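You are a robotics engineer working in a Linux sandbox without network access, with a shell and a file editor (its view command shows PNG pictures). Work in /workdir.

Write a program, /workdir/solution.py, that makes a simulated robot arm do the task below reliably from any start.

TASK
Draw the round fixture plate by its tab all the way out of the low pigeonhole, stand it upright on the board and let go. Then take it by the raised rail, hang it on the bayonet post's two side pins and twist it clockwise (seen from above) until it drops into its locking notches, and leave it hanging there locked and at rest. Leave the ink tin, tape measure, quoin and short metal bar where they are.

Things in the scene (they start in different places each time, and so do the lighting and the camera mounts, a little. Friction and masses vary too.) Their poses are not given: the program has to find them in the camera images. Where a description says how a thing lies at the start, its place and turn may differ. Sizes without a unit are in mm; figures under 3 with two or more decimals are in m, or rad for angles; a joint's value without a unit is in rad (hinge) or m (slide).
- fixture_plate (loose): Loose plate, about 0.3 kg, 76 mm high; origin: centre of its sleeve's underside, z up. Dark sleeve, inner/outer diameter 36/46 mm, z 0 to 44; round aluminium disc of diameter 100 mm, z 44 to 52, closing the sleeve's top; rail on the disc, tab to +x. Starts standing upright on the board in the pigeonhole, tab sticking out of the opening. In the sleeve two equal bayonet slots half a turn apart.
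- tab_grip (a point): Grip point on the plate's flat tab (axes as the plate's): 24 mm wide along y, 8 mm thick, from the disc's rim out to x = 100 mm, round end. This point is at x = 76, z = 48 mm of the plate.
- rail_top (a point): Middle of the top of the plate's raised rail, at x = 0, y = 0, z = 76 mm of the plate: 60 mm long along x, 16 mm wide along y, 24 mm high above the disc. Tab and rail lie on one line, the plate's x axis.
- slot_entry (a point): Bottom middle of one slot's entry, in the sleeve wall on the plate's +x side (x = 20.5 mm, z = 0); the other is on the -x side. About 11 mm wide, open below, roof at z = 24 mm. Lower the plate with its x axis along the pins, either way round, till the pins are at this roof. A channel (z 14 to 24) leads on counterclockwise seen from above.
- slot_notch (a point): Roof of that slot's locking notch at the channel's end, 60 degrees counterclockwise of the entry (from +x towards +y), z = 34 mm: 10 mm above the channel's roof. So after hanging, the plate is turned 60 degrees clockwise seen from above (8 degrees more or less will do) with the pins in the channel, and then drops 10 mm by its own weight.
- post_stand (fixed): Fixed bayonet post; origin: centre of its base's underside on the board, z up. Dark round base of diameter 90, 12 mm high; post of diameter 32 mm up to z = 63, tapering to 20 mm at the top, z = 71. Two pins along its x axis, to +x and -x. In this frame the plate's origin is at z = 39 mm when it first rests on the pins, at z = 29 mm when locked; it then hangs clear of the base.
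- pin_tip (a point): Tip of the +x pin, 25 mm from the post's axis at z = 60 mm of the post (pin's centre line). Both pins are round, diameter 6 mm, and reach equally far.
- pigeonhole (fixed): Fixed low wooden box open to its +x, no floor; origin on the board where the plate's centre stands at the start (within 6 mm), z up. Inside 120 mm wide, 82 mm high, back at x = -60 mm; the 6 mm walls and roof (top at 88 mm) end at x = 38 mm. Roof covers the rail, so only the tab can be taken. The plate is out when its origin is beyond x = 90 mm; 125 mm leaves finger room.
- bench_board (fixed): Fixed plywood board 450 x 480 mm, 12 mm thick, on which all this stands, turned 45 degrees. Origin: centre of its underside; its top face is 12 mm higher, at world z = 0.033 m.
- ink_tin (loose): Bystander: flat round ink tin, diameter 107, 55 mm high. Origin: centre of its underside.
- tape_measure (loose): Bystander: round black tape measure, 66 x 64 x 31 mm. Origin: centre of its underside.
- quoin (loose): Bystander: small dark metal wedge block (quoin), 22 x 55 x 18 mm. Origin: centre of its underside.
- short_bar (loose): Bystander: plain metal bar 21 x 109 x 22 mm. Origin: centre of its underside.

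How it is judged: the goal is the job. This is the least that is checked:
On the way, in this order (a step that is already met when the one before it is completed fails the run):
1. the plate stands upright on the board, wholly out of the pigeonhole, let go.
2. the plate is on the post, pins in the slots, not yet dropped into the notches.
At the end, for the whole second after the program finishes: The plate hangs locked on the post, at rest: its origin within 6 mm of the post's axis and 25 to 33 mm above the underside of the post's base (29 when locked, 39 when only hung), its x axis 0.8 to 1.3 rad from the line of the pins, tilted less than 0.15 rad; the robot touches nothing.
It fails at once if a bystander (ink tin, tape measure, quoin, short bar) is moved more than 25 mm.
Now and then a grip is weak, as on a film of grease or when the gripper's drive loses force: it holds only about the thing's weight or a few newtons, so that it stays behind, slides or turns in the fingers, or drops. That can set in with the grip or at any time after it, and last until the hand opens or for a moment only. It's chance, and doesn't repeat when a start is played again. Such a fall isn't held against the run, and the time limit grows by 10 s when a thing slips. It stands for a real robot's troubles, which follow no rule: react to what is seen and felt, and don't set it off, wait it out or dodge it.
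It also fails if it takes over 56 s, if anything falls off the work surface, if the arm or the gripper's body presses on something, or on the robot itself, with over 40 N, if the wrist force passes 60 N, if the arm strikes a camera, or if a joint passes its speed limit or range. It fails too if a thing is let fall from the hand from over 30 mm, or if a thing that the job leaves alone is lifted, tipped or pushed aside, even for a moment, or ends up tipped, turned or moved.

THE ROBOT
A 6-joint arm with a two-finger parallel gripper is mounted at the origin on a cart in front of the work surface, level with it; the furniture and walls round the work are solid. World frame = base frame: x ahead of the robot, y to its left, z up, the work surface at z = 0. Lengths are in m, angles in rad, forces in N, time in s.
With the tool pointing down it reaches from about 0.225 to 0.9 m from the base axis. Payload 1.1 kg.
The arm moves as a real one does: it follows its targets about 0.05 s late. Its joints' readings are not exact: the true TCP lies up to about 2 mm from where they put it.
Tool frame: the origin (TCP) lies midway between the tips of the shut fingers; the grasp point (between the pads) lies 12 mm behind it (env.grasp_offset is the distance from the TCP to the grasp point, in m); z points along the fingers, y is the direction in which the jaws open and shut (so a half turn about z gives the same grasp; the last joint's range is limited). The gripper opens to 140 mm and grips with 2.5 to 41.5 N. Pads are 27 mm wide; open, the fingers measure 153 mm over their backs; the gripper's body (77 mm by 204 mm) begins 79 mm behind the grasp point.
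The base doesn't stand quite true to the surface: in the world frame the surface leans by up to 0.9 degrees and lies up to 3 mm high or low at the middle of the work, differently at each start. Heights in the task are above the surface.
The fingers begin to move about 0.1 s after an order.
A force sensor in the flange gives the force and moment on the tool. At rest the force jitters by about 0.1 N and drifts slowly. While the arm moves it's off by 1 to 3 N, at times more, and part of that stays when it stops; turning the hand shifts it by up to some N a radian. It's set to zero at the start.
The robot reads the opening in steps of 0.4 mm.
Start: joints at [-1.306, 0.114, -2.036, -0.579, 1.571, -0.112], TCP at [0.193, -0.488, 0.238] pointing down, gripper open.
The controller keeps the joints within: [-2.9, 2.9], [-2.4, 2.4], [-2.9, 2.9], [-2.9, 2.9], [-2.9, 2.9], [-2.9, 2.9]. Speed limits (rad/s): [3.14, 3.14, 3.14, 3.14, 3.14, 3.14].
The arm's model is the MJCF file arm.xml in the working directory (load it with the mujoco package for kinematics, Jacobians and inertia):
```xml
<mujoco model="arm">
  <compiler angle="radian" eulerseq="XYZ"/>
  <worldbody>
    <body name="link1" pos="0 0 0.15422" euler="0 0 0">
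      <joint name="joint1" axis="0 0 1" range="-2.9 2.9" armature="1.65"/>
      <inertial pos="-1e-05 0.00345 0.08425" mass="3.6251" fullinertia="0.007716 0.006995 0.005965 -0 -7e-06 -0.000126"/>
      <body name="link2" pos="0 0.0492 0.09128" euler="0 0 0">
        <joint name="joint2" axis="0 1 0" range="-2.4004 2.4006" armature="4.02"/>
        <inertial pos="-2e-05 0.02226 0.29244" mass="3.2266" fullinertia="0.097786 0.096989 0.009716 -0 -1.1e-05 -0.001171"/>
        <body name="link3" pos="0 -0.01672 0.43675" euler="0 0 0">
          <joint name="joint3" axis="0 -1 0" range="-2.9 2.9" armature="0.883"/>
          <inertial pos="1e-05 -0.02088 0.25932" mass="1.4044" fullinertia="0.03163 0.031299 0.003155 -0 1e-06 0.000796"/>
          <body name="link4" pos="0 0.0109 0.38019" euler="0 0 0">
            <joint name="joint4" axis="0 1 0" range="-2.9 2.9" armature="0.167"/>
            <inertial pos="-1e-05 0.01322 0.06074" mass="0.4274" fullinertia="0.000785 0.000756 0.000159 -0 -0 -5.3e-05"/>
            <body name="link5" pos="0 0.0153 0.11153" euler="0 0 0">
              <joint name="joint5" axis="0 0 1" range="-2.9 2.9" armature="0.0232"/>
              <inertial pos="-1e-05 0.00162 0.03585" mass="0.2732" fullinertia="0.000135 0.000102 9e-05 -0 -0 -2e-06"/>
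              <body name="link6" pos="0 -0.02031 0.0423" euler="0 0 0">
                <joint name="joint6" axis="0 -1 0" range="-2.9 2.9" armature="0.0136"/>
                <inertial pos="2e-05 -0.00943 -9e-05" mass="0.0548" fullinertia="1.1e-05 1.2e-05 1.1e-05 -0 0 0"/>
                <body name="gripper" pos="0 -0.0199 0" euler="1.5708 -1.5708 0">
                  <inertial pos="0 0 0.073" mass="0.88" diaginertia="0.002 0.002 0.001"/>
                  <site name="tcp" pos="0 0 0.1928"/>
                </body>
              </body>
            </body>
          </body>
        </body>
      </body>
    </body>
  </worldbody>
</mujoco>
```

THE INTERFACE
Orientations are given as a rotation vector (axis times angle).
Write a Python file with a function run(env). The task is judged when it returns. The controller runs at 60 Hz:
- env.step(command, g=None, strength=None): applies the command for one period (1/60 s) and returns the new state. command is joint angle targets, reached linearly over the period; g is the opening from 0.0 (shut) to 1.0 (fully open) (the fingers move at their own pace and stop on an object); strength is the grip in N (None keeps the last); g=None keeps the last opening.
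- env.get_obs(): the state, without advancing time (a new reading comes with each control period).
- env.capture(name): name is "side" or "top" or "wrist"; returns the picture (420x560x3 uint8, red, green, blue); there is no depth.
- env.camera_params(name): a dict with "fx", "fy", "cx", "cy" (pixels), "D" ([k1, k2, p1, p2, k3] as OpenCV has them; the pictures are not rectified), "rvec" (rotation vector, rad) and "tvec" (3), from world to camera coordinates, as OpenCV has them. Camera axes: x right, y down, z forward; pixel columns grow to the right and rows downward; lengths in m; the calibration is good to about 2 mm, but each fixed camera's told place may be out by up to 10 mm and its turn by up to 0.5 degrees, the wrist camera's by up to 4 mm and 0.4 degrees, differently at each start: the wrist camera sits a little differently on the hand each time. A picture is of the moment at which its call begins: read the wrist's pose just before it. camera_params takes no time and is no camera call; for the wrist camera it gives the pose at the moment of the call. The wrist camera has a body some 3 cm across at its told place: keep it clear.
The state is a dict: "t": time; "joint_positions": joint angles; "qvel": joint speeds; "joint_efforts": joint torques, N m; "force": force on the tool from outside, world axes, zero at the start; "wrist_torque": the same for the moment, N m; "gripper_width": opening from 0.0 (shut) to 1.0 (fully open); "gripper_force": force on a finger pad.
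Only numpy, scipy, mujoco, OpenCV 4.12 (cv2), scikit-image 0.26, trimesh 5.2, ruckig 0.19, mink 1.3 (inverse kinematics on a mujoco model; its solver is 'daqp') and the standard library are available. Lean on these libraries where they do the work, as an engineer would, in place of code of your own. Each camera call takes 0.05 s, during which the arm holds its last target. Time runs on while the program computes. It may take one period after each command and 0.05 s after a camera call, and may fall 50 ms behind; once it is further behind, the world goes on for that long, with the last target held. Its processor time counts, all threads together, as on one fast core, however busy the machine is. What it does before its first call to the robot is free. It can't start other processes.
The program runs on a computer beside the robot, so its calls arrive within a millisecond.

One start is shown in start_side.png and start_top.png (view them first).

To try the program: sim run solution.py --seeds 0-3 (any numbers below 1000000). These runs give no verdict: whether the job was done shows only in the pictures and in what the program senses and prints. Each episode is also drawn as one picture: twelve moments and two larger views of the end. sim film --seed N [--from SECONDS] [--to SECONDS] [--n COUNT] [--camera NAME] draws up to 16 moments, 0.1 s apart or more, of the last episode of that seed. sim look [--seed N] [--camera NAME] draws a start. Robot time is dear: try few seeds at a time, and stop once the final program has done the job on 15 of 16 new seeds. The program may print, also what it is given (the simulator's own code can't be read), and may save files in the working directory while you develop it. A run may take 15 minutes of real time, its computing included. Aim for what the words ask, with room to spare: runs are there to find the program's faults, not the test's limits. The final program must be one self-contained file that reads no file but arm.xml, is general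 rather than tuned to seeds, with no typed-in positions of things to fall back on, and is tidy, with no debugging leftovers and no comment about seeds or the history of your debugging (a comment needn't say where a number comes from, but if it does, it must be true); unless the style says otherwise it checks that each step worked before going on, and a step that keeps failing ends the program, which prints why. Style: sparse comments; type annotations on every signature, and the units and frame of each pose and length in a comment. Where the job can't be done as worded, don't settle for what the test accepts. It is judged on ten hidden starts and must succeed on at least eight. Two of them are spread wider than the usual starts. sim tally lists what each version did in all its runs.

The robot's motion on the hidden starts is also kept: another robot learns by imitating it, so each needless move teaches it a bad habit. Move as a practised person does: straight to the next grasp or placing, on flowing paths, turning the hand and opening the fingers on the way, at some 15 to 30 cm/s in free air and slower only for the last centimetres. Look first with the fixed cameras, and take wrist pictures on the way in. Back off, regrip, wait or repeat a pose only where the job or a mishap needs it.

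```bash
cd /workdir; ls -la; sim --help; cat arm.xml | head -5; nproc
```

View /workdir/start_side.png

View /workdir/start_top.png

```text
total 820
drwxr-xr-x  3 agent agent   4096 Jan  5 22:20 .
drwxr-xr-x 23 root  root    4096 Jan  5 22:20 ..
-rw-r--r--  1 agent agent   2071 Jan  1  1970 arm.xml
drwxr-xr-x  2 agent agent   4096 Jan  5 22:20 pics
-rw-r--r--  1 agent agent 440316 Jan  1  1970 start_side.png
-rw-r--r--  1 agent agent 378710 Jan  1  1970 start_top.png
usage: sim [-h] {run,look,film,tally} ...

positional arguments:
  {run,look,film,tally}

options:
  -h, --help            show this help message and exit
<mujoco model="arm">
  <compiler angle="radian" eulerseq="XYZ"/>
  <worldbody>
    <body name="link1" pos="0 0 0.15422" euler="0 0 0">
      <joint name="joint1" axis="0 0 1" range="-2.9 2.9" armature="1.65"/>
4
```

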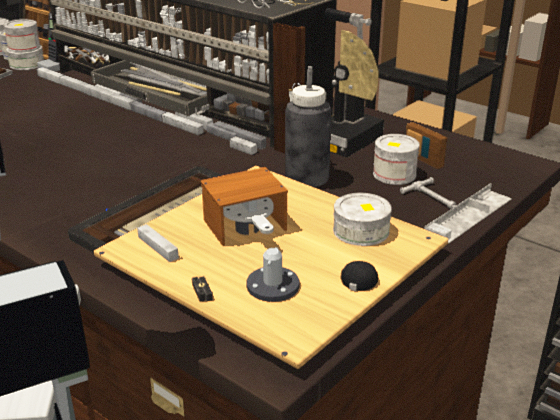

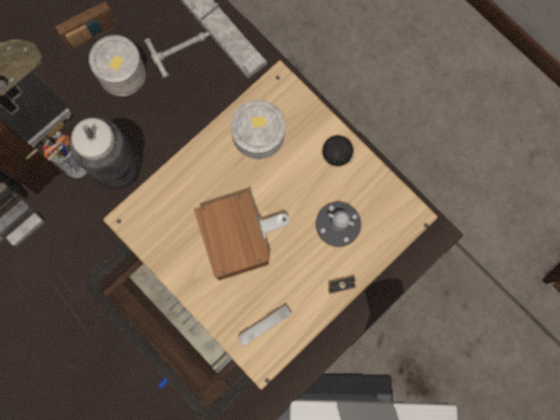

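```bash
cd /workdir; for c in run look film tally; do sim $c --help; done; ls pics; for s in 1 2 3 4 5 6; do sim look --seed $s --camera top; done; ls pics
```

```text
usage: sim run [-h] [--seeds SEEDS] [--film] program

positional arguments:
  program

options:
  -h, --help     show this help message and exit
  --seeds SEEDS
  --film
usage: sim look [-h] [--seed SEED] [--camera CAMERA]

options:
  -h, --help       show this help message and exit
  --seed SEED
  --camera CAMERA
usage: sim film [-h] [--seed SEED] [--from START] [--to STOP] [--n N]
                [--camera CAMERA]

options:
  -h, --help       show this help message and exit
  --seed SEED
  --from START
  --to STOP
  --n N
  --camera CAMERA
usage: sim tally [-h] [program]

positional arguments:
  program

options:
  -h, --help  show this help message and exit
picture: /workdir/pics/look_1.png
picture: /workdir/pics/look_2.png
picture: /workdir/pics/look_3.png
picture: /workdir/pics/look_4.png
picture: /workdir/pics/look_5.png
picture: /workdir/pics/look_6.png
look_1.png
look_2.png
look_3.png
look_4.png
look_5.png
look_6.png
```

```bash
cd /workdir; python3 -c "
import cv2,numpy as np
ims=[cv2.imread(f'pics/look_{i}.png') for i in range(1,7)]
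print(ims[0].shape)
cv2.imwrite('m.png',np.vstack([np.hstack(ims[:3]),np.hstack(ims[3:])]))"
```

View /workdir/m.png

```text
(420, 560, 3)
```

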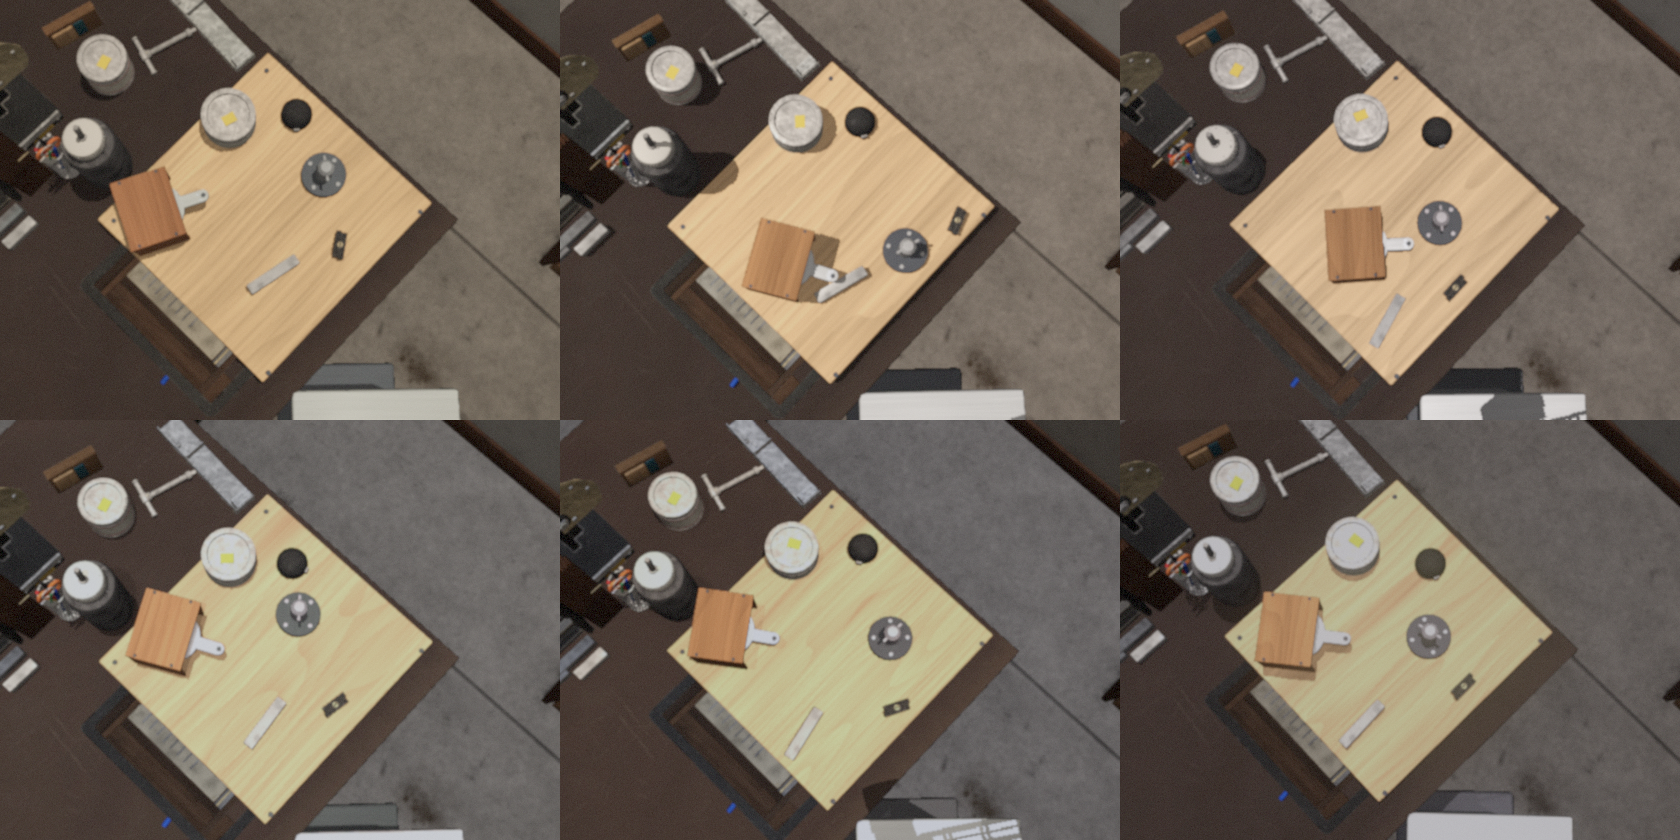

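```bash
cd /workdir; for s in $(seq 7 30); do sim look --seed $s --camera top >/dev/null; done; sim look --seed 0 --camera wrist; python3 -c "
import cv2,numpy as np
ims=[cv2.imread(f'pics/look_{i}.png')[40:400,80:460] for i in range(7,31)]
cv2.imwrite('m.png',np.vstack([np.hstack(ims[i:i+6]) for i in range(0,24,6)]))"
mkdir -p d
cat > probe.py <<'E'
import numpy as np, cv2, pickle, time
def run(env):
    o=env.get_obs(); print(o, env.grasp_offset)
    print([a for a in dir(env) if not a.startswith('_')])
    for n in ['top','side','wrist']:
        print(n, env.camera_params(n))
        cv2.imwrite(f'd/{n}.png', env.capture(n)[...,::-1])
E
sim run probe.py --seeds 0
```

View /workdir/m.png

View /workdir/pics/look_0.png

```text
picture: /workdir/pics/look_31.png
seed 0: ran (1.45 s)
  peaks (forces smoothed over 0.04 s; joint_speed as a share of its limit): {'wrist_N': 0.01, 'joint_speed': 0.0}
  printed:
    {'t': 0.0, 'joint_positions': array([-1.30601487,  0.114461  , -2.03569796, -0.57774891,  1.57080107,
           -0.11204631]), 'qvel': array([ 1.10316785e-03, -3.70958292e-04, -1.24808582e-03,  3.80743199e-05,
           -1.40456015e-03,  1.69891524e-04]), 'joint_efforts': array([-3.38299227e-02, -1.26176054e+01,  1.12044928e+01, -2.17276809e+00,
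           -5.52225291e-03,  7.47893749e-03]), 'force': array([0., 0., 0.]), 'wrist_torque': array([-3.81250857e-05, -5.36432136e-04,  3.24493378e-04]), 'gripper_force': 0.0, 'gripper_width': 0.9990117444858209} 0.0115
    ['IKError', 'camera_params', 'capture', 'get_obs', 'grasp_offset', 'step']
    top {'fx': 699.9726438567016, 'fy': 699.9726438567016, 'cx': 272.69529761332205, 'cy': 219.89385324284385, 'D': array([0.0740973, 0.       , 0.       , 0.       , 0.       ]), 'rvec': array([ 2.11973293, -2.12153195,  0.19207711]), 'tvec': array([0.21462382, 0.50985626, 1.32422486])}
    side {'fx': 741.8920841052009, 'fy': 741.8920841052009, 'cx': 273.65461857862203, 'cy': 220.98278684710448, 'D': array([0.01719478, 0.        , 0.        , 0.        , 0.        ]), 'rvec': array([ 2.09058852, -0.11980572,  0.03507667]), 'tvec': array([-0.45260684,  0.21881998,  1.16046272])}
    wrist {'fx': 365.59717730507595, 'fy': 365.59717730507595, 'cx': 282.31378388775283, 'cy': 214.97270267789997, 'D': array([0.00840285, 0.        , 0.        , 0.        , 0.        ]), 'rvec': array([-0.57422966,  3.00898328,  0.41306449]), 'tvec': array([0.01345699, 0.47073038, 0.55774179])}
1 run
```

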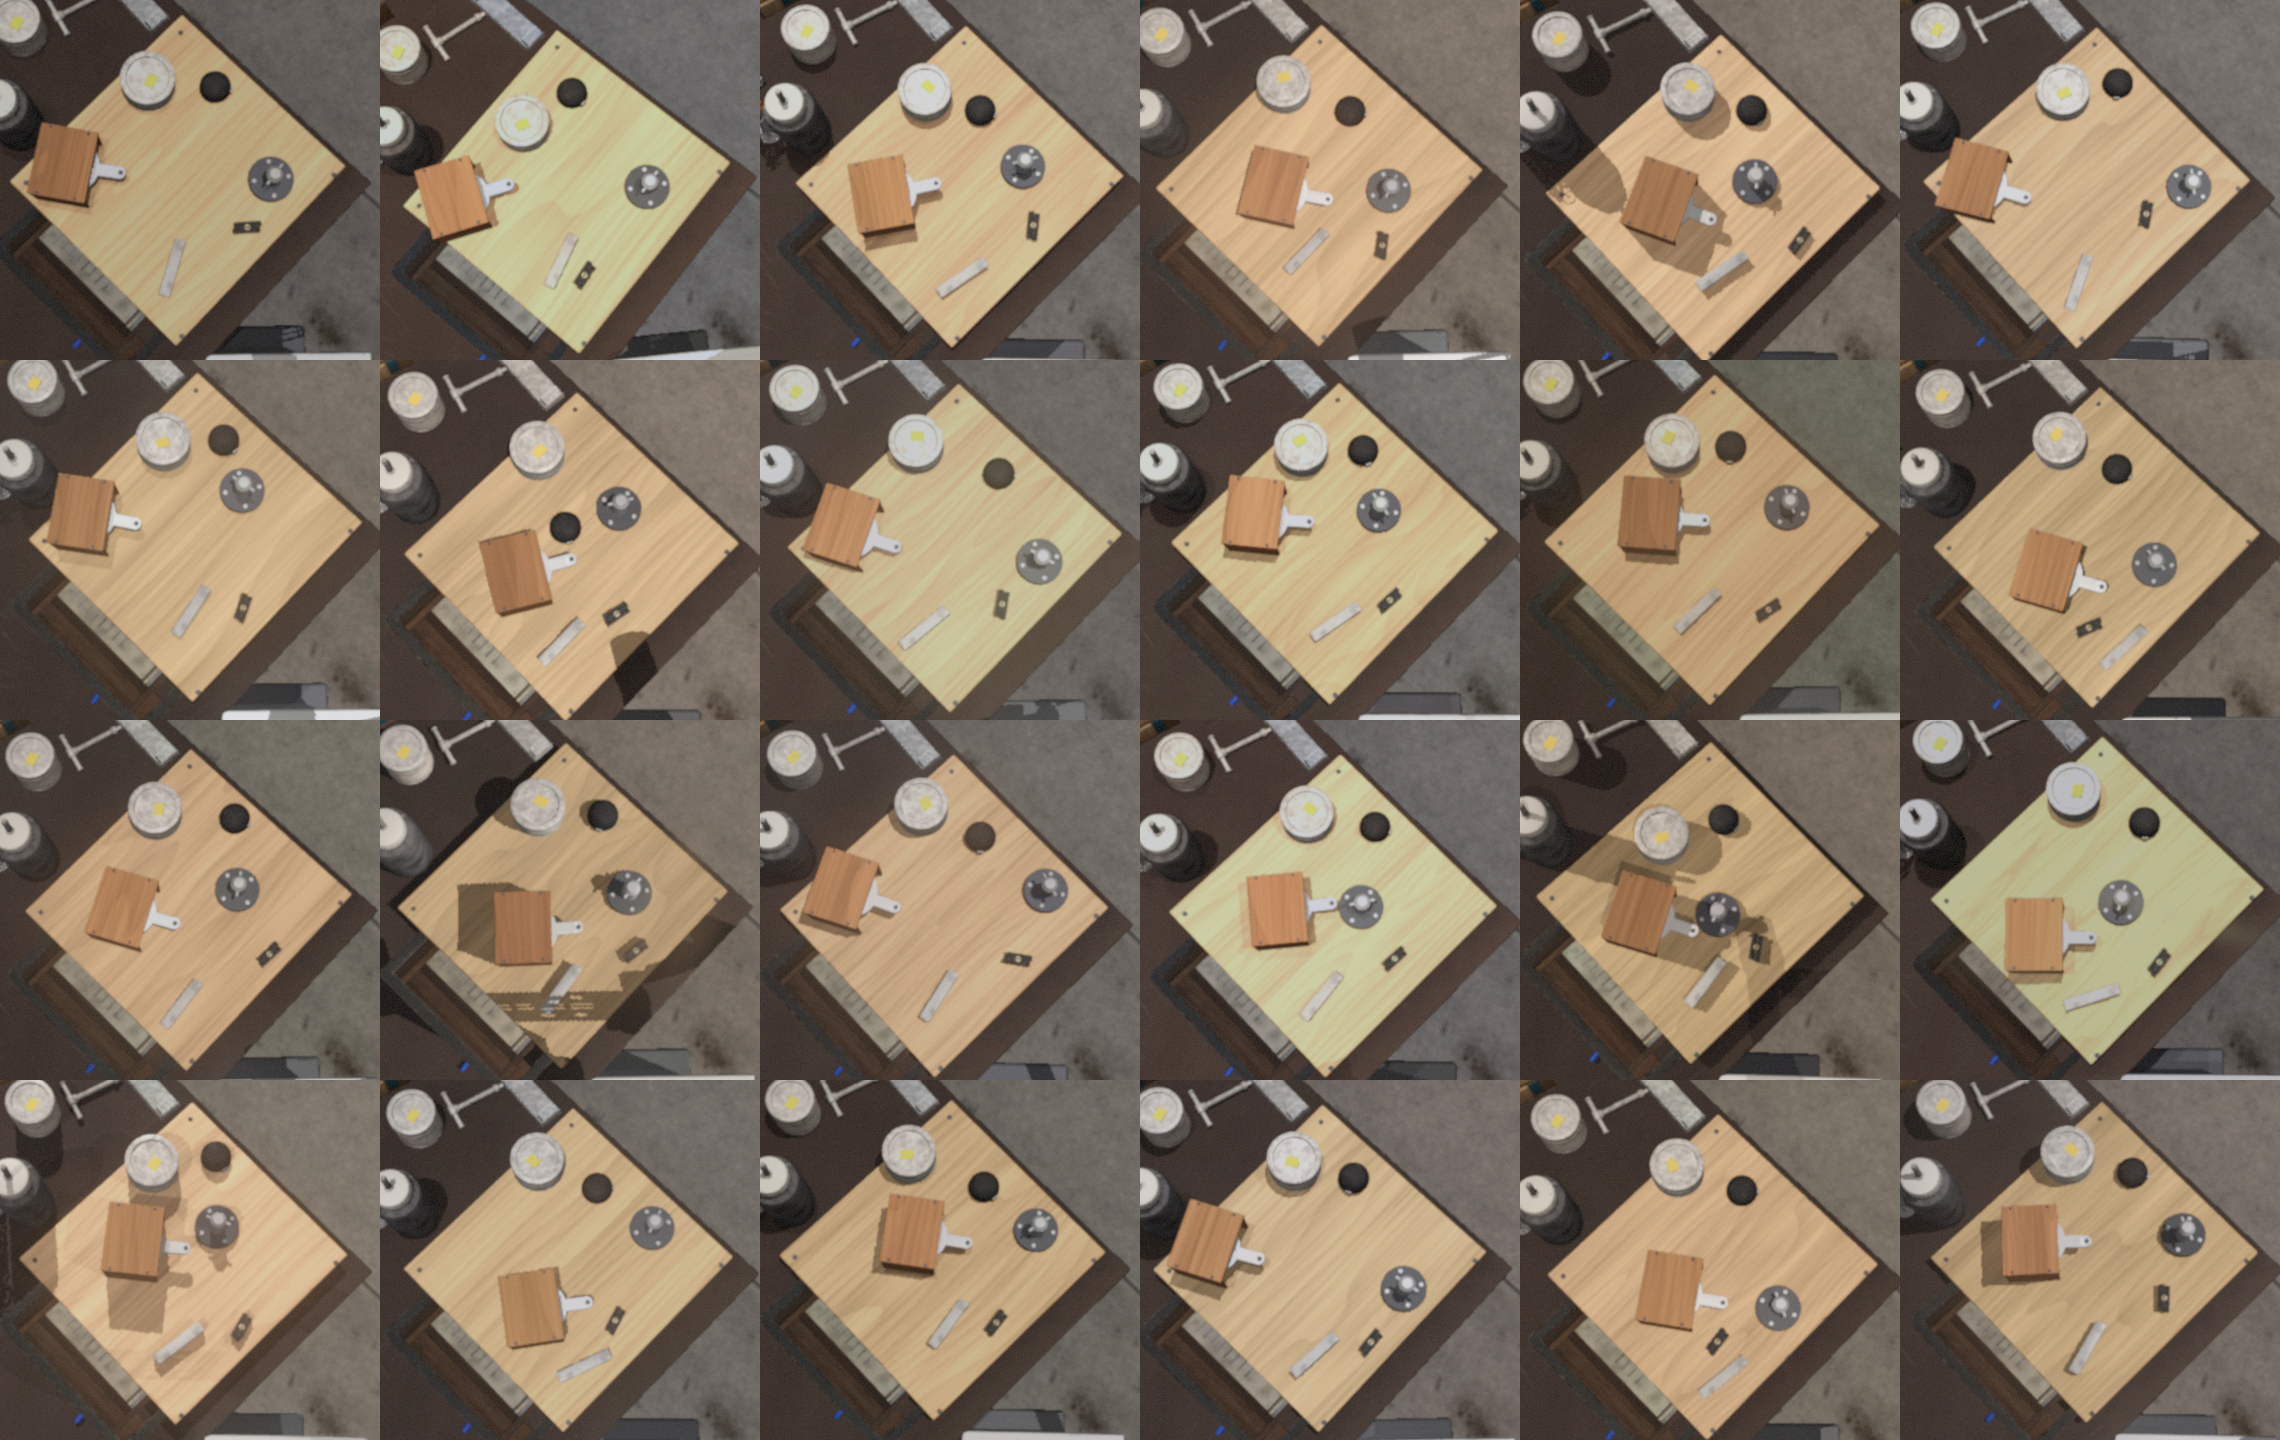

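```text
The path /workdir/pics/look_0.png does not exist. Please provide a valid path.
```

```bash
cd /workdir; ls pics | grep -v look; cat > k.py <<'E'
import numpy as np, mujoco
from scipy.spatial.transform import Rotation as R
np.set_printoptions(precision=4,suppress=True)
m=mujoco.MjModel.from_xml_path('arm.xml'); d=mujoco.MjData(m)
d.qpos[:]=[-1.30601487,  0.114461  , -2.03569796, -0.57774891,  1.57080107,-0.11204631]
mujoco.mj_kinematics(m,d); p=d.site_xpos[0]; Rt=d.site_xmat[0].reshape(3,3); print(p,Rt, d.xpos)
for n,r,t in [('top',[ 2.11973293, -2.12153195,  0.19207711],[0.21462382, 0.50985626, 1.32422486]),('side',[ 2.09058852, -0.11980572,  0.03507667],[-0.45260684,  0.21881998,  1.16046272]),('wrist',[-0.57422966,  3.00898328,  0.41306449],[0.01345699, 0.47073038, 0.55774179])]:
    Rc=R.from_rotvec(r).as_matrix(); c=-Rc.T@t; print(n,c,'\n',Rc.T)
print(Rt.T@(c-p), Rt.T@Rc.T)
E
python3 k.py
```

View /workdir/d/wrist.png

```text
[ 0.1931 -0.488   0.238 ] [[ 0.368  -0.9298 -0.0004]
 [-0.9298 -0.368   0.0016]
 [-0.0016 -0.0002 -1.    ]] [[ 0.      0.      0.    ]
 [ 0.      0.      0.1542]
 [ 0.0475  0.0129  0.2455]
 [ 0.0444 -0.0396  0.6794]
 [ 0.1382 -0.3439  0.4712]
 [ 0.1821 -0.4475  0.4711]
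 [ 0.1932 -0.4883  0.4507]
 [ 0.1932 -0.4883  0.4308]]
top [0.2551 0.2058 1.3972] 
 [[-0.0003 -0.9826  0.1858]
 [-1.      0.0014  0.0061]
 [-0.0063 -0.1858 -0.9826]]
side [ 0.3792 -0.9386  0.7581] 
 [[ 0.9947 -0.0711  0.0746]
 [-0.1002 -0.495   0.8631]
 [-0.0245 -0.866  -0.4995]]
wrist [ 0.2346 -0.5563  0.4103] 
 [[-0.9297 -0.3547 -0.0988]
 [-0.3682  0.8953  0.2506]
 [-0.0004  0.2694 -0.963 ]]
[ 0.0785 -0.0135 -0.1725] [[ 0.0003 -0.9635 -0.2679]
 [ 1.      0.0003 -0.0001]
 [ 0.0002 -0.2679  0.9635]]
```

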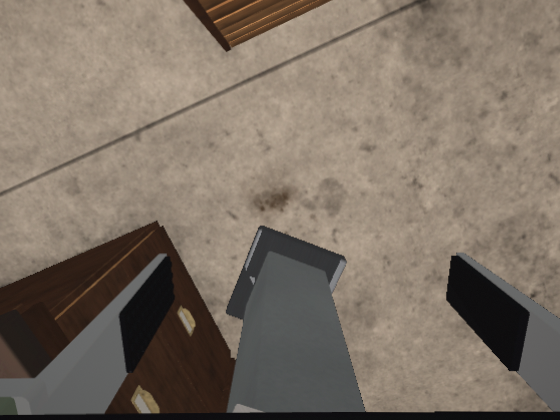

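```bash
cd /workdir; sim film --seed 0 --n 2; sim look --camera foo; ls -t pics | head
```

```text
picture: /workdir/pics/part_0_0.png
part_0_0.png
look_31.png
look_30.png
look_29.png
look_28.png
look_27.png
look_26.png
look_25.png
look_24.png
look_23.png
refused: cameras: side, top, wrist
```

View /workdir/pics/part_0_0.png

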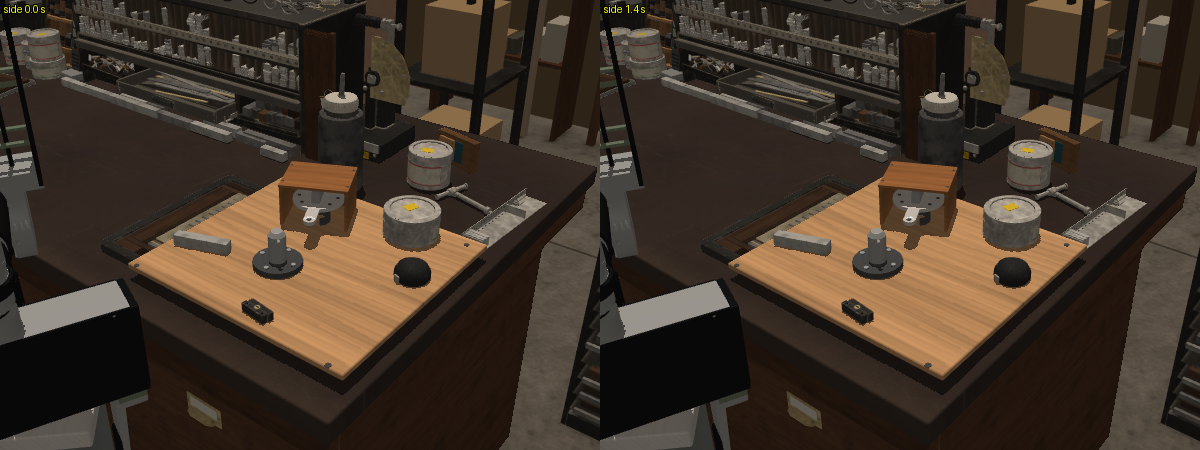

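```bash
cd /workdir; mkdir -p tops; for i in $(seq 1 30); do cp pics/look_$i.png tops/$i.png; done; time (for s in $(seq 31 90); do f=$(sim look --seed $s --camera top | awk '{print $2}'); mv $f tops/$s.png; done); ls tops | wc -l
python3 -c "
import cv2,numpy as np
out=[]
for s in [20,23,11,6,8,2]:
    im=cv2.imread(f'tops/{s}.png')[40:400,80:460]
    f=np.log(cv2.GaussianBlur(im.astype(np.float32),(0,0),0.7)+4)
    a=(f[...,2]+f[...,1])/2-f[...,0]; b=f[...,2]-f[...,1]
    g=lambda x:cv2.applyColorMap(np.clip((x+.1)*280,0,255).astype(np.uint8),cv2.COLORMAP_TURBO)
    out.append(np.vstack([im,g(a),g(b)]))
cv2.imwrite('m.png',np.hstack(out))"
```

View /workdir/m.png

```text
90

real	2m35.375s
user	0m2.318s
sys	0m0.577s
```

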